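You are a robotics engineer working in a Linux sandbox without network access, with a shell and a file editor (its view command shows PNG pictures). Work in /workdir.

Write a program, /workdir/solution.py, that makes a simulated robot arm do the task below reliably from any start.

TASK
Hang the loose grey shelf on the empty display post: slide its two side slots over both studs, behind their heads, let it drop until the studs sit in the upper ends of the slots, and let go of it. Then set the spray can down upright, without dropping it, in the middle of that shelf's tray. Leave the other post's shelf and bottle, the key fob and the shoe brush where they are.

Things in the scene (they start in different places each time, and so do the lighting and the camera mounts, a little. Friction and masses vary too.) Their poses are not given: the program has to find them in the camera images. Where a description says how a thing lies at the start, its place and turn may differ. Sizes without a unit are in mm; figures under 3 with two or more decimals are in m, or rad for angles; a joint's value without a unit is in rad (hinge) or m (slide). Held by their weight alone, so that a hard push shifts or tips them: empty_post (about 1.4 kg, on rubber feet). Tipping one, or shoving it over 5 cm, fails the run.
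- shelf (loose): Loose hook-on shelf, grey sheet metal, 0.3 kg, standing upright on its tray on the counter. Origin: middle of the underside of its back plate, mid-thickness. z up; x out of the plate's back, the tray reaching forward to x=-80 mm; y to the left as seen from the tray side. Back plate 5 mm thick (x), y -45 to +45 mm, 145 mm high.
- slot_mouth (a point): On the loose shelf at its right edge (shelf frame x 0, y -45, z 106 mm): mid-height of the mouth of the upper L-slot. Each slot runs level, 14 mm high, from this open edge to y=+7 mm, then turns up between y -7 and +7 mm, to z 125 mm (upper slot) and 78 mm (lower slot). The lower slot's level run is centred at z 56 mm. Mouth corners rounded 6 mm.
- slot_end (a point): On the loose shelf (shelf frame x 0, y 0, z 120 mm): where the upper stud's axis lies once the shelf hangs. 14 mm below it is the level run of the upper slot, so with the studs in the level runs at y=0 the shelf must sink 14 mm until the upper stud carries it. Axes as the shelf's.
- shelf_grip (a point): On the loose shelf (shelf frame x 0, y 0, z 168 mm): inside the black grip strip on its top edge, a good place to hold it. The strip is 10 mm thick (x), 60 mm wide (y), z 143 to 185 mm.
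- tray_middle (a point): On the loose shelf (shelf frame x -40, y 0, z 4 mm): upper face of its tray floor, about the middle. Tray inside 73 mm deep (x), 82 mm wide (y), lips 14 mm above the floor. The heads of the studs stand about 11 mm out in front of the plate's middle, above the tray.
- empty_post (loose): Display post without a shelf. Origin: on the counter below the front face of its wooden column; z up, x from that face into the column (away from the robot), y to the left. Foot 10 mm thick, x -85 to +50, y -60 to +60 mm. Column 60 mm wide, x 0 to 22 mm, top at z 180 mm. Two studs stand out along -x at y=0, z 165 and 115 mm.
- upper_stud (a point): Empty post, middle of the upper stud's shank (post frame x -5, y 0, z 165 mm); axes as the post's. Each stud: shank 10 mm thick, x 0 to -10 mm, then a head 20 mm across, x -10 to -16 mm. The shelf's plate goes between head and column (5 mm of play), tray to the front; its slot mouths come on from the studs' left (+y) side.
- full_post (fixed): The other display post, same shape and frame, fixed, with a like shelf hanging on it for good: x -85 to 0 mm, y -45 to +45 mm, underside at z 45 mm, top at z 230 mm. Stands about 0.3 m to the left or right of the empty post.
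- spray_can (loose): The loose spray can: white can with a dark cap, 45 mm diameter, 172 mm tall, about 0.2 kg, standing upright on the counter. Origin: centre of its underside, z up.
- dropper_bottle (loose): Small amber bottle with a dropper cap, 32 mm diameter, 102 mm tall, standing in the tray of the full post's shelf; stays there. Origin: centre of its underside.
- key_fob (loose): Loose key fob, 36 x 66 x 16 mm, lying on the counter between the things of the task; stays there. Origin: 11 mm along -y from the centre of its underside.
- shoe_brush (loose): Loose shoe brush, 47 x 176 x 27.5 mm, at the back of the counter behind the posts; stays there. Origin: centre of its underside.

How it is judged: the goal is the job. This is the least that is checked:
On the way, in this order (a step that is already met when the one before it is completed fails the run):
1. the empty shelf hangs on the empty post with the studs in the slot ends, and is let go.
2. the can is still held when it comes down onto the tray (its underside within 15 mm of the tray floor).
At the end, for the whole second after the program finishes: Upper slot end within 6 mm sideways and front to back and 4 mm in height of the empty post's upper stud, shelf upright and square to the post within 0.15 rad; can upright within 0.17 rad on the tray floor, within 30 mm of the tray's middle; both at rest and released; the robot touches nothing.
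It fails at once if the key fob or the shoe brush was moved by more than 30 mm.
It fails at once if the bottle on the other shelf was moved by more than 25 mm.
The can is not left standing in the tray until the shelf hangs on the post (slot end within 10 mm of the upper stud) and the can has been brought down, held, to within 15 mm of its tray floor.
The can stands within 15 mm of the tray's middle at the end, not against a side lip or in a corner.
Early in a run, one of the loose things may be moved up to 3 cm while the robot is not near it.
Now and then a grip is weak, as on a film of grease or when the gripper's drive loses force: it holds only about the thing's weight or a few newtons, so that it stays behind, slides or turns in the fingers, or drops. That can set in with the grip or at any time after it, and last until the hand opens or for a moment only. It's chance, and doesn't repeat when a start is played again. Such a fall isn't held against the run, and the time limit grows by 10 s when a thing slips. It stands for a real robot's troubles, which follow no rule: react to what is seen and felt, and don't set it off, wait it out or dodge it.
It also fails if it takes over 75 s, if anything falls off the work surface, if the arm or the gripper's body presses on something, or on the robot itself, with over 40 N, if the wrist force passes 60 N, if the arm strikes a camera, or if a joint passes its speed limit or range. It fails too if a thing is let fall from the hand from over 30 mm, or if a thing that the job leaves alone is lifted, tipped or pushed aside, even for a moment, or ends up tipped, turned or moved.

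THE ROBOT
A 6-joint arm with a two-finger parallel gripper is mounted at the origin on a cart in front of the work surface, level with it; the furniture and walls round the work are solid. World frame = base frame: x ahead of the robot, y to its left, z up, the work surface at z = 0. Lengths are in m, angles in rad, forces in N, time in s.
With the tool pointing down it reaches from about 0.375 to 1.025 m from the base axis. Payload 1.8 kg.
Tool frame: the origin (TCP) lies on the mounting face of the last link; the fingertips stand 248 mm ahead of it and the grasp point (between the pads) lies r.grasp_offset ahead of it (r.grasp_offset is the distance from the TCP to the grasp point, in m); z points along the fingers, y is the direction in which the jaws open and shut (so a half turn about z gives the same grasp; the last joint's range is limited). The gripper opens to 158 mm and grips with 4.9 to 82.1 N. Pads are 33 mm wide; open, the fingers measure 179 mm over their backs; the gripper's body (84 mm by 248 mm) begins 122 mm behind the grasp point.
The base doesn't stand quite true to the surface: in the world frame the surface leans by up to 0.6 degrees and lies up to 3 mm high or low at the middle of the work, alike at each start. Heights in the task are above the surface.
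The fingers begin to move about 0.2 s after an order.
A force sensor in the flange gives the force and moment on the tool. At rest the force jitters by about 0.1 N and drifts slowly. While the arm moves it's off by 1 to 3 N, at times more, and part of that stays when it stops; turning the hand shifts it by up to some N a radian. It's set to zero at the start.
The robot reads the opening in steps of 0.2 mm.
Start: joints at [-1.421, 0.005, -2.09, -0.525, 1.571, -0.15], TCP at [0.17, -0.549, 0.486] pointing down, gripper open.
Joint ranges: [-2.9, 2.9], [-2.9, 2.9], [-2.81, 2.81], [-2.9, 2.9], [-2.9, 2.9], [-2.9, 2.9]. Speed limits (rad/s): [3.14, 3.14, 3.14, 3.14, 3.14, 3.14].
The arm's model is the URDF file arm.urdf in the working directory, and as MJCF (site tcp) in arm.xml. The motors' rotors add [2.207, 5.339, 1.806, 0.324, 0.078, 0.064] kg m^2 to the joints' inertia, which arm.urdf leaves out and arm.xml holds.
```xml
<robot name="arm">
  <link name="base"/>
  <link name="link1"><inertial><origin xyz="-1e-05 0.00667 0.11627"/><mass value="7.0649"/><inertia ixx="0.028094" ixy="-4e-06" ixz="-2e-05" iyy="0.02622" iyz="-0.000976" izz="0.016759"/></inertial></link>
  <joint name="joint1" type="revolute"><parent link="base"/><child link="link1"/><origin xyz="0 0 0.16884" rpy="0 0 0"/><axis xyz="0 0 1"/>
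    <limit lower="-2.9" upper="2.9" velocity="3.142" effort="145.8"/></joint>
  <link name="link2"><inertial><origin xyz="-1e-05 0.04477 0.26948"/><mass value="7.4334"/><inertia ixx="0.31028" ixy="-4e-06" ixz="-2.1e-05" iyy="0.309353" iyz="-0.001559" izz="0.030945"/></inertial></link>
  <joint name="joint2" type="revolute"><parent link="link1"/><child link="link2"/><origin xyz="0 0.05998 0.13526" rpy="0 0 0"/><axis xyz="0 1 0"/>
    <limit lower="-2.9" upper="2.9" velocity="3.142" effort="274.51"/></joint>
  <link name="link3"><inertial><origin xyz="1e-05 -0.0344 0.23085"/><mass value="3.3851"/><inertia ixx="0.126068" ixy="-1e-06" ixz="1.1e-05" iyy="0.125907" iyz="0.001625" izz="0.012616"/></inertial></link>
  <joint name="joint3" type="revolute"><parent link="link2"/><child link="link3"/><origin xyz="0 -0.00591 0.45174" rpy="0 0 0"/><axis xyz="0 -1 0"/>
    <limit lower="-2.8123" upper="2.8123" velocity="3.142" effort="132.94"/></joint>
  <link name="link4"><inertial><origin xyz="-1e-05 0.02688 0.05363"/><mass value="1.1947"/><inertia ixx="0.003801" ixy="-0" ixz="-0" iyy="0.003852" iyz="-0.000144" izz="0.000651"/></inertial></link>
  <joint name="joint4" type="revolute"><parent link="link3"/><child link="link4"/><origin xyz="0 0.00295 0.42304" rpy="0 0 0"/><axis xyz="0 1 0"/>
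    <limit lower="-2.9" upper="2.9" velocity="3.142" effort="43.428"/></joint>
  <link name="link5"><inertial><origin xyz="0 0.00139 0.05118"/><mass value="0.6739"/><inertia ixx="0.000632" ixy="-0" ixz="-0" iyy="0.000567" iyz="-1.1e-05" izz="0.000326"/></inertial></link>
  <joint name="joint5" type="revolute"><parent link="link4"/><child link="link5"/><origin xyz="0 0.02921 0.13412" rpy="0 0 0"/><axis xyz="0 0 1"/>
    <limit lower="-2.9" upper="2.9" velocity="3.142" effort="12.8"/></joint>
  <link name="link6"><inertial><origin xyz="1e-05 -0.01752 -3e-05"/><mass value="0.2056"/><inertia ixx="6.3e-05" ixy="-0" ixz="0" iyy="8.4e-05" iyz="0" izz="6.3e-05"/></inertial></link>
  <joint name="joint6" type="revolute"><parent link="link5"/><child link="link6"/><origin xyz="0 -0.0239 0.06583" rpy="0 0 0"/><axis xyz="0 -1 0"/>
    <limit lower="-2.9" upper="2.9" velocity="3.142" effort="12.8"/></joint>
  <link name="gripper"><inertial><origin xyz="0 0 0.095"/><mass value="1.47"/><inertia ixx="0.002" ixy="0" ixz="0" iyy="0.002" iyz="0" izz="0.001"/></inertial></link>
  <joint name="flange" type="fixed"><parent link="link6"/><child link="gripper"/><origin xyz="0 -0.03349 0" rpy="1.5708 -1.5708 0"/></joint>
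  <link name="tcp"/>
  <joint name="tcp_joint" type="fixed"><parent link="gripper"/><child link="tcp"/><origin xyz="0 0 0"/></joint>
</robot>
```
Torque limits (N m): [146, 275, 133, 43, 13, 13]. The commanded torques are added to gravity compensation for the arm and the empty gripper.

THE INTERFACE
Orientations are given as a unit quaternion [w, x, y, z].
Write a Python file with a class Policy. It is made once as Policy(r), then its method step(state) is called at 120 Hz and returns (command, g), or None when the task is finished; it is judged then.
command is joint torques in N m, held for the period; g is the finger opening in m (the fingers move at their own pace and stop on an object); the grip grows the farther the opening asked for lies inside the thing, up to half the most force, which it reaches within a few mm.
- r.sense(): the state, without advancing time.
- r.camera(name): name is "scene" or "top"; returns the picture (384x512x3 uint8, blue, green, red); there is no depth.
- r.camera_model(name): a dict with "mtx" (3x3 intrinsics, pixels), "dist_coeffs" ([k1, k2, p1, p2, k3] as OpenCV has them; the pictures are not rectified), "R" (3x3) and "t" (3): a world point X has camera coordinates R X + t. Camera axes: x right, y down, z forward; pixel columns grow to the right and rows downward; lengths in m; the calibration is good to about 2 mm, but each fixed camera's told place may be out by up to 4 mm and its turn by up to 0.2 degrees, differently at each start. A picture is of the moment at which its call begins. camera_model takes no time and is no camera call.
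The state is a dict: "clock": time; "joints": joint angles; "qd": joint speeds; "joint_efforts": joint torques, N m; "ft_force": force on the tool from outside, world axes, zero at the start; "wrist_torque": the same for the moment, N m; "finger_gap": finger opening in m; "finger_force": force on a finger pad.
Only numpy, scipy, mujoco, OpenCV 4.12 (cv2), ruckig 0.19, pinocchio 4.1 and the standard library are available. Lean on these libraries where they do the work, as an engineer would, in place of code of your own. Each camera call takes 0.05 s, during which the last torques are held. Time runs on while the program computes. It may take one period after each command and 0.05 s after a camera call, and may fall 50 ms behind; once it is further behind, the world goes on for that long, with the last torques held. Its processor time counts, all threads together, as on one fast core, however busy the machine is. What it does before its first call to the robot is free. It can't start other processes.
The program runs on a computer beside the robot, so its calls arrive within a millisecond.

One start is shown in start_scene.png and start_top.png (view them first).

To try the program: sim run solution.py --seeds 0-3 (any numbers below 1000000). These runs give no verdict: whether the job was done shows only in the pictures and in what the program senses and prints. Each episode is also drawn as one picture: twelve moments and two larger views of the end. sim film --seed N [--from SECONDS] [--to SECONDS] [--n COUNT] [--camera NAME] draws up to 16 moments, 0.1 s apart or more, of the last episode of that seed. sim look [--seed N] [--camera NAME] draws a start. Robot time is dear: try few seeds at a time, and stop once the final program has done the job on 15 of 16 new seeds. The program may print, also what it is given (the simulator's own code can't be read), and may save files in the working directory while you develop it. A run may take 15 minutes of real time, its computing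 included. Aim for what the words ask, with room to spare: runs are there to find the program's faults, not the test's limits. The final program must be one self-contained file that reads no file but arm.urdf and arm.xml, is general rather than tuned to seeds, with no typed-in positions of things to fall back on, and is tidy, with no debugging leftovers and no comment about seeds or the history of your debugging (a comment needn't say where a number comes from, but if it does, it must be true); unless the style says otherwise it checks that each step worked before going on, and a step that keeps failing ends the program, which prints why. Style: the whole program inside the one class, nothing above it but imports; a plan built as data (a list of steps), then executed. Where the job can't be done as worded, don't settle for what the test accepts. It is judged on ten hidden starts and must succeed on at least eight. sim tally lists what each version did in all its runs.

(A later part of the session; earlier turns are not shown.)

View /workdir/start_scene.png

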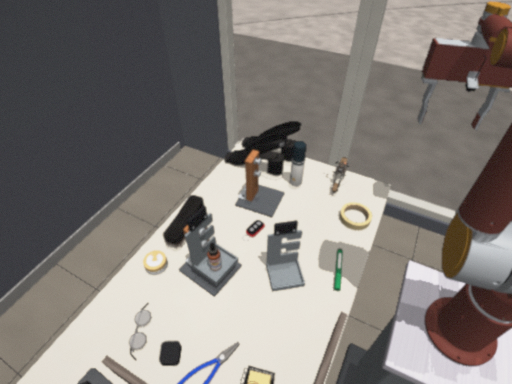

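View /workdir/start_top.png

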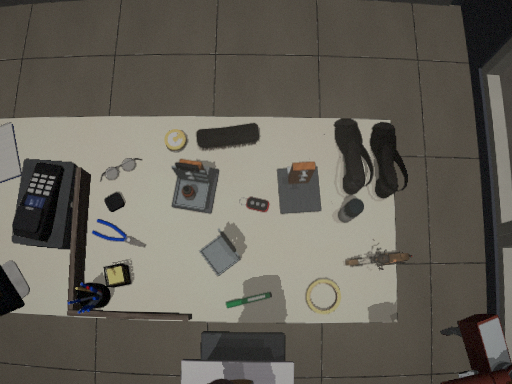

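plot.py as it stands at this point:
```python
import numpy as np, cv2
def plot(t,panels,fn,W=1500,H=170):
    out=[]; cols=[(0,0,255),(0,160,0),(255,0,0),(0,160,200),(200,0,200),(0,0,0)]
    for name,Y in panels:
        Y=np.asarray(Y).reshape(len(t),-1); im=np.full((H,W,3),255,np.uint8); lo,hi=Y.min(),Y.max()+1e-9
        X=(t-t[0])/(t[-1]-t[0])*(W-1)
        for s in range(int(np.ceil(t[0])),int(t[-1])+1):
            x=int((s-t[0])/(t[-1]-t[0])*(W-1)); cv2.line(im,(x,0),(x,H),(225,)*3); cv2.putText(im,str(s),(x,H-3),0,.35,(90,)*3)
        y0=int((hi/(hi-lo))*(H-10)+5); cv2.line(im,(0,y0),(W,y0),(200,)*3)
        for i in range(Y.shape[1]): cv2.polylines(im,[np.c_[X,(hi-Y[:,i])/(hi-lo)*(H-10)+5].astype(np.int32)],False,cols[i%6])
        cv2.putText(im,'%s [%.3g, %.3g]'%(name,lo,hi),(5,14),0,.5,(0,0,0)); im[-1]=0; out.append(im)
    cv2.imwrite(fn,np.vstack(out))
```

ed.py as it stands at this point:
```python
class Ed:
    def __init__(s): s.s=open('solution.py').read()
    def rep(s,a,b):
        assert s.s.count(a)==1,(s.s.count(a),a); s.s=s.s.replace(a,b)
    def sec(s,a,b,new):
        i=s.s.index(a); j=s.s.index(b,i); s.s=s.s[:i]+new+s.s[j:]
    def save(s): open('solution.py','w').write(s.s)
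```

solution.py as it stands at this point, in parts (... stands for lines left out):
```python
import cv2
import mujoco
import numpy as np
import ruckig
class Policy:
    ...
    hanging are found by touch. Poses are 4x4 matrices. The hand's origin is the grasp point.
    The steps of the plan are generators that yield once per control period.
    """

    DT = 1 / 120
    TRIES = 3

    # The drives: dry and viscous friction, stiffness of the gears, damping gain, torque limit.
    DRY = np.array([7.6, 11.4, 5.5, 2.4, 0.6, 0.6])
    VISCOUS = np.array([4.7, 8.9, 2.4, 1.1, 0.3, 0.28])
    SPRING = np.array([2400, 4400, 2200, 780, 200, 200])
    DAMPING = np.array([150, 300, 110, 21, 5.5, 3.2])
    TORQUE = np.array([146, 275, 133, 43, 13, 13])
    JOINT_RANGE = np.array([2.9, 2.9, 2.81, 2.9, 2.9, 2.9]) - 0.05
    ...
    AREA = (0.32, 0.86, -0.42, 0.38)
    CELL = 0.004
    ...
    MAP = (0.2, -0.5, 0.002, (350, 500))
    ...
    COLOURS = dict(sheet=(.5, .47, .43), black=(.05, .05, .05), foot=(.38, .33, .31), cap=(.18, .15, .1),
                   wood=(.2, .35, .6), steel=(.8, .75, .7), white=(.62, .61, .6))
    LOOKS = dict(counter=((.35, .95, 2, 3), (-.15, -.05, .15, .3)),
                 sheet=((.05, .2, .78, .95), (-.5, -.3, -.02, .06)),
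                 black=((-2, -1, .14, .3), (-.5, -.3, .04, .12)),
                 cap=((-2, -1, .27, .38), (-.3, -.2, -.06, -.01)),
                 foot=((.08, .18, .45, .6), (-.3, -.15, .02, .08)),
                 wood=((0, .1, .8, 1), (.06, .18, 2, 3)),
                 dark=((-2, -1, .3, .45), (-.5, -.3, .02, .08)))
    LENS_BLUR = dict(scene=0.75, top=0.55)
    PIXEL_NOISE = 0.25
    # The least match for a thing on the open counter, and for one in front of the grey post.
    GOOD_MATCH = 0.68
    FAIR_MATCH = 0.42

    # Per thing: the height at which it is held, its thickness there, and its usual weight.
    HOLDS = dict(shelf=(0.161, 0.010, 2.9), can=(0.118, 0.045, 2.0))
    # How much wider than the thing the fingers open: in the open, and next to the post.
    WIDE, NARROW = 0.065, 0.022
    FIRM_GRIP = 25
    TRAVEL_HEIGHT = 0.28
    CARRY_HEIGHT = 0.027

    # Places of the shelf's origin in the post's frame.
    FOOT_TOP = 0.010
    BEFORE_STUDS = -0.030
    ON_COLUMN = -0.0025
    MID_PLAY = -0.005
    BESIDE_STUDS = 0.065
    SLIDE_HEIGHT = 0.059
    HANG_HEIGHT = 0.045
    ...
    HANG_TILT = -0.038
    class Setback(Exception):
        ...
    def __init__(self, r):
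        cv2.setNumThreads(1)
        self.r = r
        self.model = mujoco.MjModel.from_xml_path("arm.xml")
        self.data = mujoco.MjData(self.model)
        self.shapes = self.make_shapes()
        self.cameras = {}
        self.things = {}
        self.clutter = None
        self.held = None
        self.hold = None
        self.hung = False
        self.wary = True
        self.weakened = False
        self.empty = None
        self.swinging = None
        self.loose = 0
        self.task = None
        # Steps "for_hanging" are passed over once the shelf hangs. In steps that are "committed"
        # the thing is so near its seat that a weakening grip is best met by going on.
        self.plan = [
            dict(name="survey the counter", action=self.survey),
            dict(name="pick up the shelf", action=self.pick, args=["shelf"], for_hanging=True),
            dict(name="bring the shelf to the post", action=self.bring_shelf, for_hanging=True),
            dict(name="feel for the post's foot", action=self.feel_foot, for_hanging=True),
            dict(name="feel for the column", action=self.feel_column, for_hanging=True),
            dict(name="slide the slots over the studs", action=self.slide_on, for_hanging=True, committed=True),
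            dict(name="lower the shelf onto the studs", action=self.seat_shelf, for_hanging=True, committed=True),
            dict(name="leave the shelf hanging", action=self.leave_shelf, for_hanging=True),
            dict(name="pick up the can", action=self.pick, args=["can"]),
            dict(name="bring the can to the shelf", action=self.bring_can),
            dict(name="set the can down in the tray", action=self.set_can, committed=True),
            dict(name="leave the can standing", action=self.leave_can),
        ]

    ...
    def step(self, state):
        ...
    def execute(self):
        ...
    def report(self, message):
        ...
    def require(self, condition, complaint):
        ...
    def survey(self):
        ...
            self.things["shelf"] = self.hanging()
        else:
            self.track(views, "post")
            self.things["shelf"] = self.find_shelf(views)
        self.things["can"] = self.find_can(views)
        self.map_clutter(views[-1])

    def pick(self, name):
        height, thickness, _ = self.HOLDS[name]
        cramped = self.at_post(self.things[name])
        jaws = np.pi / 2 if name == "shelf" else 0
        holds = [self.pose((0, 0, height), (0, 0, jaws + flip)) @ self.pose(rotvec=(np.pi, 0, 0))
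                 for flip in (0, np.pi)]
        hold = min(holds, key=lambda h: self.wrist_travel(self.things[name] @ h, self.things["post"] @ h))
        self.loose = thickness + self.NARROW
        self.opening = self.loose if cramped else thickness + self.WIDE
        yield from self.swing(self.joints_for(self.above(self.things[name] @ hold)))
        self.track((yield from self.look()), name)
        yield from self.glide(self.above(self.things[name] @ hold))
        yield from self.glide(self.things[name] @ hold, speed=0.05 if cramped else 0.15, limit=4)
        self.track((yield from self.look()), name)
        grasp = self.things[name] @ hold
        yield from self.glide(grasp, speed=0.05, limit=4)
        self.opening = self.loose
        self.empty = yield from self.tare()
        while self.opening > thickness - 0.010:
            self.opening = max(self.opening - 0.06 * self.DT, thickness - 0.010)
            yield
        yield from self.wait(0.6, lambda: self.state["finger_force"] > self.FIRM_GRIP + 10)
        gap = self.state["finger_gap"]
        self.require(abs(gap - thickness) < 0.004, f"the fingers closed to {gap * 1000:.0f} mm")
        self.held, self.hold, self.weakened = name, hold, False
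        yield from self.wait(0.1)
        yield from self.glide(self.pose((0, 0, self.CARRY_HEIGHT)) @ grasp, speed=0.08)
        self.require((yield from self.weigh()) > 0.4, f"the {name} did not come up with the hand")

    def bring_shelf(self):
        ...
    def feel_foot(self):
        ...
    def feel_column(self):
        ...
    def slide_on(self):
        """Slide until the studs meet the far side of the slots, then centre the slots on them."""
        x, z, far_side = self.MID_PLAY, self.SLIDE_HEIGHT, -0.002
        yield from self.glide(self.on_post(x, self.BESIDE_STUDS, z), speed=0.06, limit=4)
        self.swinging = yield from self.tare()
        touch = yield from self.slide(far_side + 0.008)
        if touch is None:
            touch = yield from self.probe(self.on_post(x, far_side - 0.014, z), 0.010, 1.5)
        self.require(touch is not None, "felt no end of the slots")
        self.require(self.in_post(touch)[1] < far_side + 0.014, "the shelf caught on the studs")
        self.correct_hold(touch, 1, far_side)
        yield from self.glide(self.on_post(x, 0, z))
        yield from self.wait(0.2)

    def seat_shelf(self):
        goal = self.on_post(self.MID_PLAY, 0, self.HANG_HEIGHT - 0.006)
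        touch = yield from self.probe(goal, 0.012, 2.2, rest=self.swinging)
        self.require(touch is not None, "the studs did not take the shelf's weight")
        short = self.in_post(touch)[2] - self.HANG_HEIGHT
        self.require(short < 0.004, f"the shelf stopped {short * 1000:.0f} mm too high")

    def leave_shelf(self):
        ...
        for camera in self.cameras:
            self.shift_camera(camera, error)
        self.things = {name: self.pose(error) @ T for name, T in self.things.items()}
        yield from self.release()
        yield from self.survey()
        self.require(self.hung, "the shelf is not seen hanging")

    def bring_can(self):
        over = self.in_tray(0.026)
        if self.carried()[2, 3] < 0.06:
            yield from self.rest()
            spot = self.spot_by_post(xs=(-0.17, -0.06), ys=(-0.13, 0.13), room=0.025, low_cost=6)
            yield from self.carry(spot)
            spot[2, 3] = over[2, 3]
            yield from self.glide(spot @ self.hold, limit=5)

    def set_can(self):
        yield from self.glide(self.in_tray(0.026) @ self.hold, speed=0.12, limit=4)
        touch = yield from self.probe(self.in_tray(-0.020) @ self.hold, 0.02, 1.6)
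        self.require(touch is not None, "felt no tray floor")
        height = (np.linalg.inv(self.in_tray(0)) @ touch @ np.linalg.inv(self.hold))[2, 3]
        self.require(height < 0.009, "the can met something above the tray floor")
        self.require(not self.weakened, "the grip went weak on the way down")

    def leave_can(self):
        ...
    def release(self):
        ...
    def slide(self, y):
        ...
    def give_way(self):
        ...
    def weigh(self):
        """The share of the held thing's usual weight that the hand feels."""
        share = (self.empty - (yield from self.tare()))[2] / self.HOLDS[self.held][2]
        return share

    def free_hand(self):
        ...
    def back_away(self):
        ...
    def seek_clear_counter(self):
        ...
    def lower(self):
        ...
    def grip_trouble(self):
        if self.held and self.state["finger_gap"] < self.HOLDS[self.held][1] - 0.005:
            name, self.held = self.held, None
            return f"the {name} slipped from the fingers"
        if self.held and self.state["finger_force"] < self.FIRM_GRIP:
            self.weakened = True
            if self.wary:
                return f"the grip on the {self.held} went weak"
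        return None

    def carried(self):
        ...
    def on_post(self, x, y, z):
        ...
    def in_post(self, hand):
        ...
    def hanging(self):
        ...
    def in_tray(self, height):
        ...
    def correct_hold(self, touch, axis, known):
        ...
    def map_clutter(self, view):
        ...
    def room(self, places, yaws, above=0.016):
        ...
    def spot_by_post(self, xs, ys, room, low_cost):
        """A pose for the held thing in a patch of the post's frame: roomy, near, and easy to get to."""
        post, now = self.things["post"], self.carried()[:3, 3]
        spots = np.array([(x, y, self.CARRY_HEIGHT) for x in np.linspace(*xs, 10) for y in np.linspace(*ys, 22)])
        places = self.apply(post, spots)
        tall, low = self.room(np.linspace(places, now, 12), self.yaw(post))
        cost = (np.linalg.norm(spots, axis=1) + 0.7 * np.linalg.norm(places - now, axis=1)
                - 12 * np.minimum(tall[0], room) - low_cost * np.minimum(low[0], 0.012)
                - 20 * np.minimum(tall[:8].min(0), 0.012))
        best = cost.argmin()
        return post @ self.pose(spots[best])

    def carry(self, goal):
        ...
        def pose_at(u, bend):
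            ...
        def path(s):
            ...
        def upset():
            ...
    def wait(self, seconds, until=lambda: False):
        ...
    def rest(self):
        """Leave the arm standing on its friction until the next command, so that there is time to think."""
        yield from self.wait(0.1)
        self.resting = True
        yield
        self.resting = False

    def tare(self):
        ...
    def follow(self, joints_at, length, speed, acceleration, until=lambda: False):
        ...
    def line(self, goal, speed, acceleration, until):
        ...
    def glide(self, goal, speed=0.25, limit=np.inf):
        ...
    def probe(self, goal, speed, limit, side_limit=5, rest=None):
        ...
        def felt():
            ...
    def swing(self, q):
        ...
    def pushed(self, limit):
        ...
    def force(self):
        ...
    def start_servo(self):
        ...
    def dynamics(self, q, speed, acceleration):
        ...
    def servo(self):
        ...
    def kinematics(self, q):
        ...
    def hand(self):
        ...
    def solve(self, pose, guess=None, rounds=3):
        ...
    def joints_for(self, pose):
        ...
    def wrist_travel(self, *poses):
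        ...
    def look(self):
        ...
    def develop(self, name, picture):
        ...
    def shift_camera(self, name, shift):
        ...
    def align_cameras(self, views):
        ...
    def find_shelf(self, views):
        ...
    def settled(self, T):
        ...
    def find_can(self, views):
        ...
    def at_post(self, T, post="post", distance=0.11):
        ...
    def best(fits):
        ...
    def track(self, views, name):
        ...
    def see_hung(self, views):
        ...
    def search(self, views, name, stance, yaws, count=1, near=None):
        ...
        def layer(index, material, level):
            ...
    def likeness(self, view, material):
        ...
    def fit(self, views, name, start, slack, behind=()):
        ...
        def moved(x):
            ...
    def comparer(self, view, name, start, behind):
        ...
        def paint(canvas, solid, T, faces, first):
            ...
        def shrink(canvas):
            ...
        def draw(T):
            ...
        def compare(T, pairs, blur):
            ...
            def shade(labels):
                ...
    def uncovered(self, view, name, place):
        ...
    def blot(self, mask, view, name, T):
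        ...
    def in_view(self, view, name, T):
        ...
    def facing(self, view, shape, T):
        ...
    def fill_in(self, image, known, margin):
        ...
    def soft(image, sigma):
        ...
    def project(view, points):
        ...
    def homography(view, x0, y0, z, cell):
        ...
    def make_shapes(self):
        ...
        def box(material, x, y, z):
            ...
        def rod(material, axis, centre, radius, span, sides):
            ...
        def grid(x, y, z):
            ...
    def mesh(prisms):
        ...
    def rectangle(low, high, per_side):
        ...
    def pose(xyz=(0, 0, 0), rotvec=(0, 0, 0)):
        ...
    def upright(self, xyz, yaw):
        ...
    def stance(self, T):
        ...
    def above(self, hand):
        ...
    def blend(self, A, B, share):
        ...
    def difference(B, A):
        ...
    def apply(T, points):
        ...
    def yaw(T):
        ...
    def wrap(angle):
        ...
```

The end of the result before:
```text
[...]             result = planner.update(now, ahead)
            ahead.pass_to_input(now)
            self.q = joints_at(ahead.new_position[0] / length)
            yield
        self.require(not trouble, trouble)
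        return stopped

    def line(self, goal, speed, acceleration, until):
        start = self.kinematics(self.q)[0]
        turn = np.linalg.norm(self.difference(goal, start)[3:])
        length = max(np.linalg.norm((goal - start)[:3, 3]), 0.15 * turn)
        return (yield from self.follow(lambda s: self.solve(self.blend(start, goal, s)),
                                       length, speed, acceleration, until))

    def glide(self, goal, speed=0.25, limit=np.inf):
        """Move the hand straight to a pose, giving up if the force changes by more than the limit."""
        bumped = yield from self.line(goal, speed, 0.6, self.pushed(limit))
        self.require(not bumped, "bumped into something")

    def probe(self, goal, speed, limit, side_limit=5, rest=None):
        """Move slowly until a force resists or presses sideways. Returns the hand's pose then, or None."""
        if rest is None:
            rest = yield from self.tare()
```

```bash
cd /workdir; python - <<'E'
import pickle,numpy as np,glob
from plot import plot
for f in sorted(glob.glob('data/run*.pkl')):
    L=np.array(pickle.load(open(f,'rb'))[0]); ff=L[:,17]; on=ff>3; e=np.flatnonzero(np.diff(on.astype(int))); o=[]
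    for a,b in zip(e[::2],e[1::2]):
        if b-a>60:
            x=ff[a+12:b-6]; low=np.flatnonzero(x<39.5)
            o.append('%s@%.1f %.1f-%.1f'%('S' if L[a+12,16]<.02 else 'C',L[a,0],x.min(),x.max())+(' LOW %.1f..%.1f gap %s'%(L[a+12+low[0],0],L[a+12+low[-1],0],np.unique(L[a+12:b-6,16]).round(4)[[0,-1]]) if len(low) else ''))
    print(f,o)
E
sed -n '560,$p' solution.py
```

```text
data/run0.pkl ['S@6.5 41.0-41.0', 'C@31.2 41.0-41.0']
data/run1.pkl ['S@6.3 40.9-41.0', 'C@31.6 40.3-40.4']
data/run10.pkl ['S@6.0 12.0-41.0 LOW 19.7..23.6 gap [0.0098 0.0098]', 'C@32.0 12.0-41.4 LOW 32.1..36.2 gap [0.0439 0.0439]', 'C@44.0 40.8-40.9']
data/run11.pkl ['S@6.6 40.9-41.1', 'S@41.6 41.0-41.0', 'C@67.9 41.0-41.0']
data/run2.pkl ['S@5.6 41.0-41.0', 'C@31.0 40.5-40.6']
data/run3.pkl ['S@6.2 41.0-41.0', 'C@31.0 41.0-41.0']
data/run4.pkl ['S@6.5 15.3-41.0 LOW 6.7..7.5 gap [0.0098 0.01  ]', 'S@16.5 40.8-40.9', 'C@44.1 41.0-41.0']
data/run5.pkl ['S@5.4 41.0-41.0', 'C@29.9 41.0-41.1']
data/run6.pkl ['S@5.4 41.0-41.0', 'C@31.5 41.0-41.0']
data/run7.pkl ['S@5.6 41.0-41.1', 'C@30.6 40.2-40.3']
data/run8.pkl ['S@6.6 41.0-41.0', 'S@19.7 41.0-41.1', 'C@44.8 41.0-41.1', 'C@56.5 41.0-41.0']
data/run9.pkl ['S@6.4 40.9-40.9', 'S@30.7 41.0-41.0', 'C@56.1 40.8-40.8']
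            rest = yield from self.tare()
        direction = (goal - self.hand())[:3, 3]
        direction /= np.linalg.norm(direction)
        touch = None

        def felt():
            nonlocal touch
            change = self.force() - rest
            if -change @ direction > limit or np.linalg.norm(change) > side_limit:
                touch = self.hand()
            return touch is not None

        yield from self.line(goal, speed, 0.2, felt)
        return touch

    def swing(self, q):
        start = self.q
        length = np.abs((q - start) * (1, 1, 1, 1, 1, 0.55)).max()
        yield from self.follow(lambda s: start + s * (q - start), length, 1.15, 2.5)

    def pushed(self, limit):
        rest = self.forces.mean(0)
        return lambda: np.linalg.norm(self.force() - rest) > limit

    def force(self):
        return self.forces[-5:].mean(0)

    # ------------------------------------------------------------------ the arm

    def start_servo(self):
        self.q = self.state["joints"].copy()
        self.last_q, self.estimate = self.q.copy(), self.q.copy()
        self.lookout = self.solve(self.above(self.hand()), self.q, 10)
        self.last_speed, self.integral = np.zeros(6), np.zeros(6)
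        self.last_sag = self.dynamics(self.q, np.zeros(6), np.zeros(6)) / self.SPRING
        self.forces = np.zeros((20, 3))
        self.opening = self.state["finger_gap"]
        self.resting = False

    def dynamics(self, q, speed, acceleration):
        self.data.qpos[:], self.data.qvel[:], self.data.qacc[:] = q, speed, acceleration
        mujoco.mj_inverse(self.model, self.data)
        return self.data.qfrc_inverse.copy()

    def servo(self):
        """Torques that follow self.q.

        The joint angles are read behind springy gears, and feeding them back directly makes the
        arm ring; so the fast part of the position estimate comes from the motors' speeds.
        """
        speed = (self.q - self.last_q) / self.DT
        acceleration = np.clip((speed - self.last_speed) / self.DT, -15, 15)
        gravity = self.dynamics(self.q, np.zeros(6), np.zeros(6))
        sag = gravity / self.SPRING
        self.estimate += self.state["qd"] * self.DT - (sag - self.last_sag)
        self.estimate += 2.5 * self.DT * (self.state["joints"] - self.estimate)
        error = self.last_q - self.estimate
        self.last_q, self.last_speed, self.last_sag = self.q.copy(), speed, sag
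        if self.resting:
            return np.zeros(6)
        spring = 30 * self.DAMPING * error
        self.integral = np.clip(self.integral + 3 * self.DT * spring, -0.6 * self.DRY, 0.6 * self.DRY)
        friction = self.DRY * np.tanh((speed + 8 * error) / 0.003) + self.VISCOUS * speed
        torque = (self.dynamics(self.q, speed, acceleration) - gravity + friction
                  + spring + self.integral + self.DAMPING * (speed - self.state["qd"]))
        return np.clip(torque, -0.6 * self.TORQUE, 0.6 * self.TORQUE)

    def kinematics(self, q):
        """The hand's pose and Jacobian."""
        self.data.qpos[:] = q
        mujoco.mj_kinematics(self.model, self.data)
        mujoco.mj_comPos(self.model, self.data)
        site, T, J = self.data.site("tcp"), np.eye(4), np.zeros((6, 6))
        T[:3, :3] = site.xmat.reshape(3, 3)
        T[:3, 3] = site.xpos + self.r.grasp_offset * T[:3, 2]
        mujoco.mj_jac(self.model, self.data, J[:3], J[3:], T[:3, 3].copy(), self.model.body("gripper").id)
        return T, J

    def hand(self):
        return self.kinematics(self.state["joints"])[0]

    def solve(self, pose, guess=None, rounds=3):
        q = self.q if guess is None else guess
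        for _ in range(rounds):
            T, J = self.kinematics(q)
            q = q + np.clip(J.T @ np.linalg.solve(J @ J.T + 1e-6 * np.eye(6), self.difference(pose, T)), -0.3, 0.3)
        if guess is None:
            self.require((np.abs(q) < self.JOINT_RANGE).all() and np.abs(q - self.q).max() < 2.7 * self.DT,
                         "the way is out of the arm's reach")
        return q

    def joints_for(self, pose):
        """Joint angles for a pose, in the posture that the arm starts in."""
        guess = self.lookout.copy()
        guess[0] = np.arctan2(pose[1, 3], pose[0, 3])
        guess[5] = self.wrap(guess[0] - np.arctan2(pose[0, 1], -pose[1, 1]))
        q = self.solve(pose, guess, 25)
        q[5] = self.wrap(q[5])
        return q

    def wrist_travel(self, *poses):
        """How far the last joint turns to pass through some poses; much more if it leaves its range."""
        angles = np.array([self.q[5]] + [self.joints_for(T)[5] for T in poses])
        turns = np.abs(np.diff(angles))
        return 0.3 * turns[0] + turns[1:].sum() + 100 * np.maximum(np.abs(angles) - 2.65, 0).sum()

    # ------------------------------------------------------------------ seeing

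    def look(self):
        yield from self.rest()
        return [self.develop(name, self.r.camera(name)) for name in ("scene", "top")]

    def develop(self, name, picture):
        """A camera's model with its picture, undistorted and scaled so that black is 0 and the counter 1."""
        if name not in self.cameras:
            camera = dict(self.r.camera_model(name), blur=self.LENS_BLUR[name])
            camera["maps"] = cv2.initUndistortRectifyMap(
                camera["mtx"], camera["dist_coeffs"], None, camera["mtx"], picture.shape[1::-1], cv2.CV_32FC1)
            x0, x1, y0, y1 = self.AREA
            corners = self.project(camera, [(x0, y0, 0), (x1, y0, 0), (x1, y1, 0), (x0, y1, 0)])
            area = cv2.fillConvexPoly(np.zeros(picture.shape[:2], np.uint8), np.int32(corners), 1)
            camera["levels"] = np.float32(np.percentile(picture[area > 0], [1, 65], axis=0))
            self.cameras[name] = camera
        camera = self.cameras[name]
        black, counter = camera["levels"]
        image = (cv2.remap(picture, *camera["maps"], cv2.INTER_LINEAR) - black) / (counter - black)
        return dict(camera, name=name, eye=-camera["R"].T @ camera["t"], image=image)

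    def shift_camera(self, name, shift):
        camera = self.cameras[name]
        camera["t"] = camera["t"] - camera["R"] @ shift

    def align_cameras(self, views):
        """Find the posts in each camera on its own, and shift the cameras until they agree."""
        posts, shifts = {}, []
        for name in ("post", "full post"):
            start, = self.search(views, name, np.eye(4), np.linspace(-0.75, 0.75, 11))
            poses, matches = zip(*[self.fit([view], name, start, (.02, .02, 0, 0, 0, .2)) for view in views])
            self.require(min(matches) > self.GOOD_MATCH, f"the {name} is not to be seen")
            posts[name] = self.upright(np.mean(poses, axis=0)[:3, 3], self.yaw(poses[-1]))
            shifts.append([posts[name][:3, 3] - T[:3, 3] for T in poses])
        for view, shift in zip(views, np.mean(shifts, axis=0)):
            self.shift_camera(view["name"], shift)
        self.things = posts

    def find_shelf(self, views):
        """The loose shelf's pose. After a slip it may stand askew on the edge of something."""
        found = [self.fit(views, "shelf", start, (.02, .02, .005, .08, .08, .2), ("post",))
                 for start in self.search(views, "shelf", np.eye(4), np.arange(36) * np.pi / 18, 3)
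                 if not self.at_post(start, "full post", 0.06)]
        T, match = self.best(found)
        self.require(match > (self.FAIR_MATCH if self.at_post(T) else self.GOOD_MATCH),
                     "the shelf is not seen standing anywhere")
        for _ in range(2 if self.at_post(T) else 0):
            T, _ = self.fit(views, "shelf", self.settled(T), (.02, .02, .001, .08, .08, .2), ("post",))
        if T[2, 2] > np.cos(0.06):
            T = self.upright(T[:3, 3], self.yaw(T))
        T, _ = self.fit(views, "shelf", self.settled(T), (.02, .02, 0, 0, 0, .2), ("post",))
        return self.settled(T)

    def settled(self, T):
        """A pose of the shelf raised or lowered until its tray rests on the counter or on the post's foot."""
        underside = self.rectangle((-0.080, -0.045), (0.0025, 0.045), 16)
        x, y, z = self.apply(np.linalg.inv(self.things["post"]) @ T, np.c_[underside, np.zeros(64)]).T
        on_foot = (x > -0.081) & (x < 0.046) & (np.abs(y) < 0.056)
        return self.pose((0, 0, np.max(on_foot * self.FOOT_TOP - z))) @ T

    def find_can(self, views):
        """The can's pose, on the counter or in the tray of the hanging shelf."""
        facing, slack = [self.yaw(self.things["post"])], (.02, .02, 0, 0, 0, 0)
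        found = [self.fit(views, "can", start, slack) for start in self.search(views, "can", np.eye(4), facing, 3)
                 if not self.at_post(start, "full post")]
        if self.hung:
            tray = self.in_tray(0)
            for start in [tray] + self.search(views, "can", self.stance(tray), facing, near=tray):
                T, match = self.fit(views, "can", start, slack, ("post", "shelf"))
                if np.abs(T - tray)[:2, 3].max() < 0.025:
                    found.append((T, match))
        T, match = self.best(found)
        self.require(match > (self.FAIR_MATCH if self.at_post(T) else self.GOOD_MATCH),
                     "the can is not seen standing anywhere")
        return T

    def at_post(self, T, post="post", distance=0.11):
        return np.linalg.norm((T - self.things[post])[:2, 3]) < distance

    @staticmethod
    def best(fits):
        return max(fits, key=lambda fit: fit[1], default=(np.eye(4), 0))

    def track(self, views, name):
        """Follow a thing if it is clearly seen to have moved. In the hand it can only be off sideways."""
        held = name == self.held
        last = self.carried() if held else self.things[name]
        clear = [view for view in views if self.in_view(view, name, last)]
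        # The oblique camera alone can mistake the arm's shadow for a turn of the post.
        turns = not held and (name == "shelf" or name == "post" and any(view["name"] == "top" for view in clear))
        slack = (.003 if held else .02, .02, 0, 0, 0, .1 * turns)
        behind = ("post",) if name == "shelf" else ("post", "shelf") if self.hung and last[2, 3] > 0.03 else ()
        T, match = self.fit(views, name, last, slack, behind)
        if clear and (match < 0.75 or np.linalg.norm((T - last)[:3, 3]) > 0.004):
            yaws = self.yaw(last) + (np.linspace(-0.3, 0.3, 5) if turns else np.zeros(1))
            start, = self.search(clear, name, self.stance(last), yaws, near=last)
            T, match = self.best([(T, match), self.fit(views, name, start, slack, behind)])
        change = self.difference(np.linalg.inv(last) @ T, np.eye(4))
        if match < self.GOOD_MATCH:
            return
        if held:
            if abs(change[1]) > 0.004:
                self.hold = self.pose((0, -change[1], 0)) @ self.hold
        elif np.linalg.norm(change[:3]) > (0.004 if name == "shelf" else 0.007) or abs(change[5]) > 0.08:
            self.things[name] = T

    def see_hung(self, views):
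        """Whether the shelf is seen on the empty post with the studs in the ends of its slots."""
        hanging = self.hanging()
        T, match = self.fit(views, "shelf", hanging, (.005, .005, .005, .03, .03, .03), ("post",))
        slot_end = self.pose((0, 0, 0.120))
        error = self.difference(T @ slot_end, hanging @ slot_end)
        return match > self.FAIR_MATCH and np.abs(error[:3]).max() < 0.007 and np.abs(error[3:]).max() < 0.1

    def search(self, views, name, stance, yaws, count=1, near=None):
        """The likeliest poses of a thing resting in a given stance, by its colours and its outline."""
        shape, pad = self.shapes[name], 60
        x0, x1, y0, y1 = self.AREA if near is None else np.repeat(near[:2, 3], 2) + (-.05, .05, -.05, .05)
        nx, ny = round((x1 - x0) / self.CELL), round((y1 - y0) / self.CELL)
        layers = {}

        def layer(index, material, level):
            if (index, material, level) not in layers:
                corner = x0 - pad * self.CELL, y0 - pad * self.CELL, level / 100
                layers[index, material, level] = cv2.warpPerspective(
                    self.likeness(views[index], material), self.homography(views[index], *corner, self.CELL),
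                    (ny + 2 * pad, nx + 2 * pad), flags=cv2.INTER_LINEAR | cv2.WARP_INVERSE_MAP)
            return layers[index, material, level]

        probes = {material: self.apply(stance, points) for material, points in shape["probes"].items()}
        points = self.apply(stance, shape["points"])
        probes["counter"] = np.c_[self.rectangle(points.min(0)[:2] - 0.007, points.max(0)[:2] + 0.007, 4), np.zeros(16)]
        scores = np.zeros((len(yaws), nx, ny), np.float32)
        for score, yaw in zip(scores, yaws):
            for material, points in probes.items():
                cells = self.apply(self.upright((0, 0, 0), yaw), points) / (self.CELL, self.CELL, 0.01)
                cells = np.round(cells).astype(int) + (pad, pad, 0)
                for index in range(len(views)):
                    total = np.zeros_like(score)
                    for i, j, level in cells:
                        total += layer(index, material, level)[i:i + nx, j:j + ny]
                    score += np.log(0.15 + total / len(cells))
        found, rival = [], scores.max() - 0.1 * len(views) * len(probes)
        while len(found) < count and scores.max() > rival:
            k, i, j = np.unravel_index(scores.argmax(), scores.shape)
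            found.append(self.upright((x0 + i * self.CELL, y0 + j * self.CELL, 0), yaws[k]) @ stance)
            scores[np.cos(np.subtract(yaws, yaws[k])) > 0.85, max(i - 6, 0):i + 7, max(j - 6, 0):j + 7] = -np.inf
        return found

    def likeness(self, view, material):
        """How well each pixel suits a material, from 0 to 1."""
        if "tones" not in view:
            view["tones"] = cv2.split(cv2.transform(self.soft(view["image"], 0.6), np.array([[1 / 3] * 3, [-1, 0, 1]])))
        if material not in view:
            suits = np.prod([np.interp(tone, span, (0, 1, 1, 0))
                             for tone, span in zip(view["tones"], self.LOOKS[material])], axis=0)
            view[material] = self.soft(np.float32(suits), 0.8)
        return view[material]

    def fit(self, views, name, start, slack, behind=()):
        """Refine a pose until the drawn thing matches the pictures. Returns it and the match, at best 1.

        Slack is how far the pose may be off, as three shifts and three turns in the thing's frame.
        """
        freedom = np.diag(slack)[np.flatnonzero(slack)]
        nudges = np.diag(0.001 / (freedom * (1, 1, 1, .08, .08, .08)).sum(1))
        comparers = [self.comparer(view, name, start, behind) for view in views if self.in_view(view, name, start)]
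        if not comparers:
            return start, 0.0

        def moved(x):
            return start @ self.pose(*(x @ freedom).reshape(2, 3))

        x = np.zeros(len(freedom))
        for blur in (2, 1.5, 1, 0, 0, 0, 0):
            pairs = [(moved(x + nudge), moved(x - nudge)) for nudge in nudges]
            errors, changes, matches = zip(*[compare(moved(x), pairs, blur) for compare in comparers])
            J = np.hstack(changes) / (2 * nudges.sum(1, keepdims=True))
            x += 1.3 * np.linalg.solve(J @ J.T + np.eye(len(x)), J @ np.hstack(errors) - x)
        return moved(x), np.mean(matches)

    def comparer(self, view, name, start, behind):
        """A function that draws a thing at a pose and compares the drawing with the picture.

        It returns the weighted error, the change of the drawing between each pair of poses, and
        the match. The faces' colours and the background are taken from the picture.
        """
        shape, scale = self.shapes[name], 4
        pixels = self.project(view, self.apply(start, shape["points"]))
        corner = np.maximum(pixels.min(0).astype(int) - 10, 0)
        end = pixels.max(0).astype(int) + 11
        window = slice(corner[1], end[1]), slice(corner[0], end[0])
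        image, seen = view["image"][window], self.uncovered(view, name, start)[window]

        def paint(canvas, solid, T, faces, first):
            points = (self.project(view, self.apply(T, solid["points"])) - corner + 0.5) * scale - 0.5
            points = np.int32(np.round(points * 16))
            for _, loop, _, _, label in faces:
                cv2.fillConvexPoly(canvas, points[loop], first + label, cv2.LINE_8, 4)
            return canvas

        def shrink(canvas):
            small = cv2.resize(canvas, seen.shape[::-1], interpolation=cv2.INTER_AREA)
            return self.soft(np.float32(small), view["blur"])

        backdrop, materials = np.zeros(np.multiply(seen.shape, scale), np.uint8), ["black"]
        for other in behind:
            solid, T = self.shapes[other], self.things[other]
            paint(backdrop, solid, T, self.facing(view, solid, T), len(materials))
            materials += solid["materials"]
        first, faces, weight = len(materials), self.facing(view, shape, start), np.float32(seen)[..., None]
        usual = np.array([self.COLOURS[m] for m in materials + shape["materials"]])

        def draw(T):
            return paint(backdrop.copy(), shape, T, faces, first)

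        def compare(T, pairs, blur):
            nonlocal weight
            labels = draw(T)
            used = np.flatnonzero(cv2.calcHist([labels], [0], None, [256], [0, 256])[:, 0])
            share = np.dstack([shrink(cv2.compare(labels, int(i), cv2.CMP_EQ)) / 255 for i in used])
            ground = self.fill_in(image, (share[..., 0] > 0.95) & seen, 3 if blur else 1)
            A = (share[..., 1:] * weight).reshape(seen.size, -1)
            rest = ((image - share[..., :1] * ground) * weight).reshape(-1, 3)
            prior = usual[used[1:]]
            colours = np.linalg.solve(A.T @ A + np.eye(len(prior)), A.T @ rest + prior)
            lit = prior * np.clip(colours.sum(1) / prior.sum(1), 0.3, 1.6)[:, None]
            palette = np.c_[usual, np.zeros(len(usual))]
            palette[0], palette[used[1:], :3] = (0, 0, 0, 1), np.clip(colours, lit - 0.1, lit + 0.1)
            palette = np.uint8(np.clip(palette * 160 + 0.5, 0, 255)).view(np.uint32)[:, 0]

            def shade(labels):
                layers = shrink(palette.take(labels).view(np.uint8).reshape(*labels.shape, 4)) / 160
                return layers[..., :3] + layers[..., 3:] * ground

            error = self.soft((image - shade(labels)) * seen[..., None], blur)
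            weight = (seen / np.sqrt(1 + (error ** 2).mean(2) / (0.15 if blur else 0.06) ** 2))[..., None]
            trust = weight / self.PIXEL_NOISE
            changes = [(self.soft(shade(draw(P)) - shade(draw(Q)), blur) * trust).ravel() for P, Q in pairs]
            near = (cv2.dilate(share[..., used >= first].sum(2), np.ones((3, 3))) > 0.3) & seen
            match = 1 - (np.abs(error[near]).sum() + 1) / (np.abs(image - shade(backdrop))[near].sum() + 1)
            return (error * trust).ravel(), np.array(changes), match
        return compare

    def uncovered(self, view, name, place):
        """The pixels in which neither the arm nor a loose thing stands in front of a thing's place."""
        hand, gap = self.hand(), self.state["finger_gap"]
        solids = [("hand", hand)]
        solids += [("finger", hand @ self.pose(rotvec=(0, 0, a)) @ self.pose((0, gap / 2, 0))) for a in (0, np.pi)]
        for part, link in (("forearm", "link3"), ("wrist", "link4")):
            body = self.data.body(link)
            solids.append((part, self.pose(body.xpos, cv2.Rodrigues(body.xmat.reshape(3, 3))[0][:, 0])))
        for other in {"shelf", "can"} & self.things.keys() - {name}:
            T = self.carried() if other == self.held else self.things[other]
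            nearer = np.linalg.norm(T[:2, 3] - view["eye"][:2]) < np.linalg.norm(place[:2, 3] - view["eye"][:2])
            if nearer and not (other == "shelf" and self.hung):
                solids.append((other, T))
        mask = np.ones(view["image"].shape[:2], np.uint8)
        for part, T in solids:
            self.blot(mask, view, part, T)
        return mask > 0

    def blot(self, mask, view, name, T):
        """Set to 0 the pixels that a shape covers."""
        pixels = np.int32(self.project(view, self.apply(T, self.shapes[name]["points"])).round())
        for _, loop, *_ in self.shapes[name]["faces"]:
            cv2.fillConvexPoly(mask, pixels[loop], 0)
        return mask

    def in_view(self, view, name, T):
        """Whether enough of a thing is open to view for a fit."""
        inside = self.blot(np.ones(view["image"].shape[:2], np.uint8), view, name, T) == 0
        return np.count_nonzero(inside & self.uncovered(view, name, T)) > 0.45 * np.count_nonzero(inside) + 30

    def facing(self, view, shape, T):
        """The faces that look towards the camera, those of the farthest part first."""
        eye = self.apply(np.linalg.inv(T), view["eye"])
        low, high = shape["bounds"][:, None, 0], shape["bounds"][:, None, 1]
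        below = high <= low.transpose(1, 0, 2) + 1e-6
        behind = ((below & (eye > high)) | (below.transpose(1, 0, 2) & (eye < low))).any(2)
        behind &= ~behind.T
        left, order = list(range(len(low))), []
        while left:
            order.append(left.pop(np.argmin(behind[np.ix_(left, left)].sum(0))))
        return sorted((f for f in shape["faces"] if f[2] @ eye > f[3]), key=lambda f: order.index(f[0]))

    def fill_in(self, image, known, margin):
        """The picture continued smoothly from its known pixels."""
        known = cv2.erode(np.float32(known), np.ones((margin, margin)))
        both = np.dstack([image * known[..., None], known])
        both = self.soft(both, 1.5) + 1e-3 * self.soft(both, 5) + 1e-7
        return both[..., :3] / both[..., 3:]

    @staticmethod
    def soft(image, sigma):
        return cv2.GaussianBlur(image, (0, 0), sigma) if sigma else image

    @staticmethod
    def project(view, points):
        rays = (np.asarray(points) @ view["R"].T + view["t"]) @ view["mtx"].T
        return rays[:, :2] / np.maximum(rays[:, 2:], 0.05)

    @staticmethod
    def homography(view, x0, y0, z, cell):
        """From a level grid, its rows along x and its columns along y, to the picture."""
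        return view["mtx"] @ np.c_[view["R"], view["t"]] @ [[0, cell, x0], [cell, 0, y0], [0, 0, z], [0, 0, 1]]

    # ------------------------------------------------------------------ shapes, given in mm

    def make_shapes(self):
        """Meshes for drawing, points of known look for the search, and outlines for finding a way."""
        def box(material, x, y, z):
            return material, 2, [(x[0], y[0]), (x[1], y[0]), (x[1], y[1]), (x[0], y[1])], z

        def rod(material, axis, centre, radius, span, sides):
            turns = np.arange(sides) * 2 * np.pi / sides
            return material, axis, np.c_[np.cos(turns), np.sin(turns)] * radius + centre, span

        def grid(x, y, z):
            return np.array(np.meshgrid(x, y, z)).reshape(3, -1).T / 1000

        plate = (-2.5, 2.5)
        shelf = [box("sheet", (-76, -2.5), (-41, 41), (0, 4)), box("sheet", (-80, -76), (-45, 45), (0, 18)),
                 box("sheet", (-76, -2.5), (-45, -41), (0, 18)), box("sheet", (-76, -2.5), (41, 45), (0, 18)),
                 box("sheet", plate, (-45, 45), (0, 49)), box("sheet", plate, (7, 45), (49, 125)),
                 box("sheet", plate, (-45, -7), (63, 99)), box("sheet", plate, (-7, 7), (78, 99)),
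                 box("sheet", plate, (-45, -7), (113, 125)), box("sheet", plate, (-45, 45), (125, 144)),
                 box("black", (-5, 5), (-30, 30), (144, 185))]
        stand = [box("foot", (-85, 50), (-60, 60), (0, 10)), box("wood", (0, 22), (-30, 30), (10, 180))]
        studs = [rod("steel", 0, (0, z), radius, span, 8)
                 for z in (115, 165) for radius, span in ((5, (-10, 0)), (10, (-16, -10)))]
        hung = [(m, axis, np.add(outline, (-5, 0)), np.add(span, 45)) for m, axis, outline, span in shelf]
        can = [rod("white", 2, (0, 0), 22, (0, 96), 16), rod("foot", 2, (0, 0), 22, (96, 109), 16),
               rod("cap", 2, (0, 0), 21.5, (109, 166), 16)]
        return {
            "shelf": dict(
                self.mesh(shelf), middle=np.array([-0.0375, 0, 0]),
                outline=np.r_[self.rectangle((-0.080, -0.045), (0.0025, 0.045), 8), grid(17, (-17, 0, 17), 0)[:, :2]],
                probes=dict(sheet=np.r_[grid((-72, -40, -8), (-37, 0, 37), 10), grid(0, (-35, 0, 35), (35, 85, 135))],
                            black=grid(0, (-22, 0, 22), (160, 175)))),
            "post": dict(
                self.mesh(stand + studs),
                probes=dict(foot=grid((-77, -50, -25), (-52, -20, 20, 52), 10),
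                            wood=np.r_[grid((6, 16), (-22, 0, 22), 178), grid(5, (-22, 22), (40, 90, 140))])),
            "full post": dict(
                self.mesh(stand + hung),
                probes=dict(sheet=np.r_[grid((-77, -13), (-37, 37), 55), grid(-5, (-35, 35), (80, 130, 180))],
                            black=grid(-5, (-22, 0, 22), (205, 220)), wood=grid(16, (-22, 0, 22), 178),
                            foot=grid((-78, -30, 42), (-54, 54), 10))),
            "can": dict(
                self.mesh(can), middle=np.zeros(3),
                outline=rod("white", 2, (0, 0), 0.0225, None, 12)[2],
                probes=dict(cap=grid((-10, 0, 10), (-10, 0, 10), 168), dark=grid((-13, 13), (-13, 13), (130, 165)))),
            "hand": self.mesh([box("steel", (-48, 48), (-130, 130), (-240, -116)),
                               box("steel", (-55, 55), (-55, 55), (-370, -240))]),
            "forearm": self.mesh([box("steel", (-65, 65), (-130, 40), (0, 490))]),
            "wrist": self.mesh([box("steel", (-60, 60), (-30, 90), (-60, 250))]),
            "finger": self.mesh([box("steel", (-20, 20), (-1, 15), (-45, 15)),
                                 box("steel", (-24, 24), (-1, 40), (-122, -45))]),
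        }

    @staticmethod
    def mesh(prisms):
        """Join prisms into a mesh in metres. Faces that are lit alike share a label."""
        points, faces, bounds, labels = [], [], [], {}
        for part, (material, axis, outline, span) in enumerate(prisms):
            n = len(outline)
            solid = np.roll([(*p, h) for h in span for p in outline], axis + 1, 1) / 1000
            sides = [[i, (i + 1) % n, (i + 1) % n + n, i + n] for i in range(n)]
            for loop in [list(range(n))[::-1], list(range(n, 2 * n))] + sides:
                a, b, c = solid[loop[:3]]
                normal = np.cross(b - a, c - b)
                normal /= np.linalg.norm(normal)
                label = labels.setdefault((material, *np.round(1.4 * normal)), len(labels))
                faces.append((part, np.add(loop, len(points)), normal, normal @ a, label))
            points.extend(solid)
            bounds.append((solid.min(0), solid.max(0)))
        return dict(points=np.array(points), faces=faces, bounds=np.array(bounds),
                    materials=[key[0] for key in labels])

    @staticmethod
    def rectangle(low, high, per_side):
        corners = np.array([low, (high[0], low[1]), high, (low[0], high[1]), low])
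        return np.concatenate([np.linspace(a, b, per_side, endpoint=False) for a, b in zip(corners, corners[1:])])

    # ------------------------------------------------------------------ poses

    @staticmethod
    def pose(xyz=(0, 0, 0), rotvec=(0, 0, 0)):
        T = np.eye(4)
        T[:3, :3] = cv2.Rodrigues(np.array(rotvec, float))[0]
        T[:3, 3] = xyz
        return T

    def upright(self, xyz, yaw):
        return self.pose(xyz, (0, 0, yaw))

    def stance(self, T):
        """A pose without its place on the counter and without its yaw."""
        return np.linalg.inv(self.upright(T[:3, 3] * (1, 1, 0), self.yaw(T))) @ T

    def above(self, hand):
        """The hand's pose drawn back along the fingers to travel height."""
        return hand @ self.pose((0, 0, min((self.TRAVEL_HEIGHT - hand[2, 3]) / hand[2, 2], -0.05)))

    def blend(self, A, B, share):
        change = share * self.difference(B, A)
        T = self.pose(rotvec=change[3:]) @ A
        T[:3, 3] = A[:3, 3] + change[:3]
        return T

    @staticmethod
    def difference(B, A):
        """The shift and the turn, in world axes, that take pose A to pose B."""
        quaternion, turn = np.zeros(4), np.zeros(3)
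        mujoco.mju_mat2Quat(quaternion, (B[:3, :3] @ A[:3, :3].T).ravel())
        mujoco.mju_quat2Vel(turn, quaternion, 1)
        return np.r_[B[:3, 3] - A[:3, 3], turn]

    @staticmethod
    def apply(T, points):
        return np.asarray(points) @ T[:3, :3].T + T[:3, 3]

    @staticmethod
    def yaw(T):
        return np.arctan2(T[1, 0], T[0, 0])

    @staticmethod
    def wrap(angle):
        return (angle + np.pi) % (2 * np.pi) - np.pi
```

```bash
cd /workdir; python - <<'E'
from ed import Ed
e=Ed()
e.rep("    FIRM_GRIP = 25\n","    GRIP_FORCE = 41\n")
e.rep('''        yield from self.wait(0.6, lambda: self.state["finger_force"] > self.FIRM_GRIP + 10)
''','''        yield from self.wait(0.6, lambda: self.state["finger_force"] > 0.85 * self.GRIP_FORCE)
        yield from self.wait(0.08)
        self.firm = 0.95 * np.clip(self.state["finger_force"], 0.85 * self.GRIP_FORCE, self.GRIP_FORCE)
''')
e.rep('''        yield from self.wait(0.1)
        yield from self.glide(self.pose((0, 0, self.CARRY''','''        yield from self.glide(self.pose((0, 0, self.CARRY''')
e.rep('''self.state["finger_force"] < self.FIRM_GRIP:''','''self.state["finger_force"] < self.firm:''')
e.sec("        self.cameras = {}\n","        # Steps \"for_hanging\"",'''        self.cameras = {}
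        self.things = {}        # the poses of the things, by name
        self.clutter = None     # map of the distance to everything else on the counter
        self.hung = False       # the shelf has been seen hanging
        self.held = None        # name of the thing in the hand
        self.hold = None        # the hand's pose in that thing's frame
        self.loose = 0          # opening that frees it
        self.firm = 0           # finger force below which the grip counts as weak
        self.weakened = False   # this grip has been weak
        self.wary = True        # a weak grip ends the step
        self.empty = None       # force read with an empty hand
        self.unhindered = None  # force read with the shelf free beside the studs
        self.task = None
''')
e.s=e.s.replace("self.swinging","self.unhindered")
e.rep('''        share = (self.empty - (yield from self.tare()))[2] / self.HOLDS[self.held][2]
        return share
''','''        return (self.empty - (yield from self.tare()))[2] / self.HOLDS[self.held][2]
''')
e.rep('''        best = cost.argmin()
        return post @ self.pose(spots[best])''','''        return post @ self.pose(spots[cost.argmin()])''')
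e.rep("min(matches) > self.GOOD_MATCH","min(matches) > self.FAIR_MATCH")
e.rep('''        for view, shift in zip(views, np.mean''','''        self.require(np.linalg.norm((posts["post"] - posts["full post"])[:2, 3]) > 0.15, "only one post is seen")
        for view, shift in zip(views, np.mean''')
e.rep("    def pick(self, name):\n",'    def pick(self, name):\n        """Grip a thing from above and lift it, looking again up to the last moment in case it is moved."""\n')
e.rep("    def seat_shelf(self):\n",'    def seat_shelf(self):\n        """Lower the shelf until the studs take its weight in the upper ends of the slots."""\n')
e.rep("    def bring_can(self):\n",'    def bring_can(self):\n        """Bring the can beside the tray and above its lips, unless it was lifted from the tray itself."""\n')
e.rep("    def set_can(self):\n",'    def set_can(self):\n        """Lower the can, firmly held, until the tray floor takes its weight."""\n')
e.rep("    # The least match for a thing on the open counter, and for one in front of the grey post.","    # The least match for a loose thing on the open counter, and for the posts and what is at them.")
e.rep("    # The drives: dry and viscous friction, stiffness of the gears, damping gain, torque limit.","    # The drives: dry and viscous friction made up for, stiffness of the gears, damping gain, limits.")
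e.save()
E
awk 'length>120' solution.py; sim run solution.py --seeds 100-107 | tee final1.log
```

```text
seed 100: ran (44.37 s, 1.82 s of it while the program computed)
  peaks (forces smoothed over 0.04 s; joint_speed as a share of its limit): {'wrist_N': 3.26, 'joint_speed': 0.67}
  printed:
    42.8 s: the shelf hangs on the post, and the can is seen 3 mm from the tray's middle
seed 101: ran (41.79 s, 1.35 s of it while the program computed)
  peaks (forces smoothed over 0.04 s; joint_speed as a share of its limit): {'wrist_N': 3.57, 'joint_speed': 0.6}
  printed:
    40.2 s: the shelf hangs on the post, and the can is seen 1 mm from the tray's middle
seed 102: ran (44.88 s, 1.64 s of it while the program computed)
  peaks (forces smoothed over 0.04 s; joint_speed as a share of its limit): {'wrist_N': 3.51, 'joint_speed': 0.45}
  printed:
    43.4 s: the shelf hangs on the post, and the can is seen 2 mm from the tray's middle
seed 103: ran (42.43 s, 1.62 s of it while the program computed)
  peaks (forces smoothed over 0.04 s; joint_speed as a share of its limit): {'wrist_N': 3.26, 'joint_speed': 0.58}
  printed:
    40.9 s: the shelf hangs on the post, and the can is seen 1 mm from the tray's middle
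seed 104: ran (44.88 s, 1.72 s of it while the program computed)
  peaks (forces smoothed over 0.04 s; joint_speed as a share of its limit): {'wrist_N': 4.2, 'joint_speed': 0.67}
  printed:
    43.3 s: the shelf hangs on the post, and the can is seen 1 mm from the tray's middle
seed 105: ran (43.7 s, 1.82 s of it while the program computed)
  peaks (forces smoothed over 0.04 s; joint_speed as a share of its limit): {'wrist_N': 3.26, 'joint_speed': 0.37}
  printed:
    42.1 s: the shelf hangs on the post, and the can is seen 2 mm from the tray's middle
seed 106: ran (46.54 s, 3.67 s of it while the program computed)
  peaks (forces smoothed over 0.04 s; joint_speed as a share of its limit): {'wrist_N': 3.23, 'joint_speed': 0.38}
  printed:
    6.0 s: could not pick up the shelf: the grip on the shelf went weak
    36.8 s: could not leave the shelf hanging: the shelf is not seen standing anywhere
    39.1 s: could not survey the counter: the shelf is not seen standing anywhere
    41.5 s: could not survey the counter: the shelf is not seen standing anywhere
    43.8 s: could not survey the counter: the shelf is not seen standing anywhere
    45.2 s: stopping after 3 failed tries to survey the counter
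seed 107: ran (43.95 s, 1.65 s of it while the program computed)
  peaks (forces smoothed over 0.04 s; joint_speed as a share of its limit): {'wrist_N': 5.0, 'joint_speed': 0.48}
  printed:
    42.3 s: the shelf hangs on the post, and the can is seen 1 mm from the tray's middle
seed 100 drawn, picture: /workdir/pics/film_40_100.png
seed 101 drawn, picture: /workdir/pics/film_40_101.png
seed 102 drawn, picture: /workdir/pics/film_40_102.png
seed 103 drawn, picture: /workdir/pics/film_40_103.png
seed 104 drawn, picture: /workdir/pics/film_40_104.png
seed 105 drawn, picture: /workdir/pics/film_40_105.png
seed 106 drawn, picture: /workdir/pics/film_40_106.png
seed 107 drawn, picture: /workdir/pics/film_40_107.png
8 run
```

View /workdir/pics/film_40_106.png

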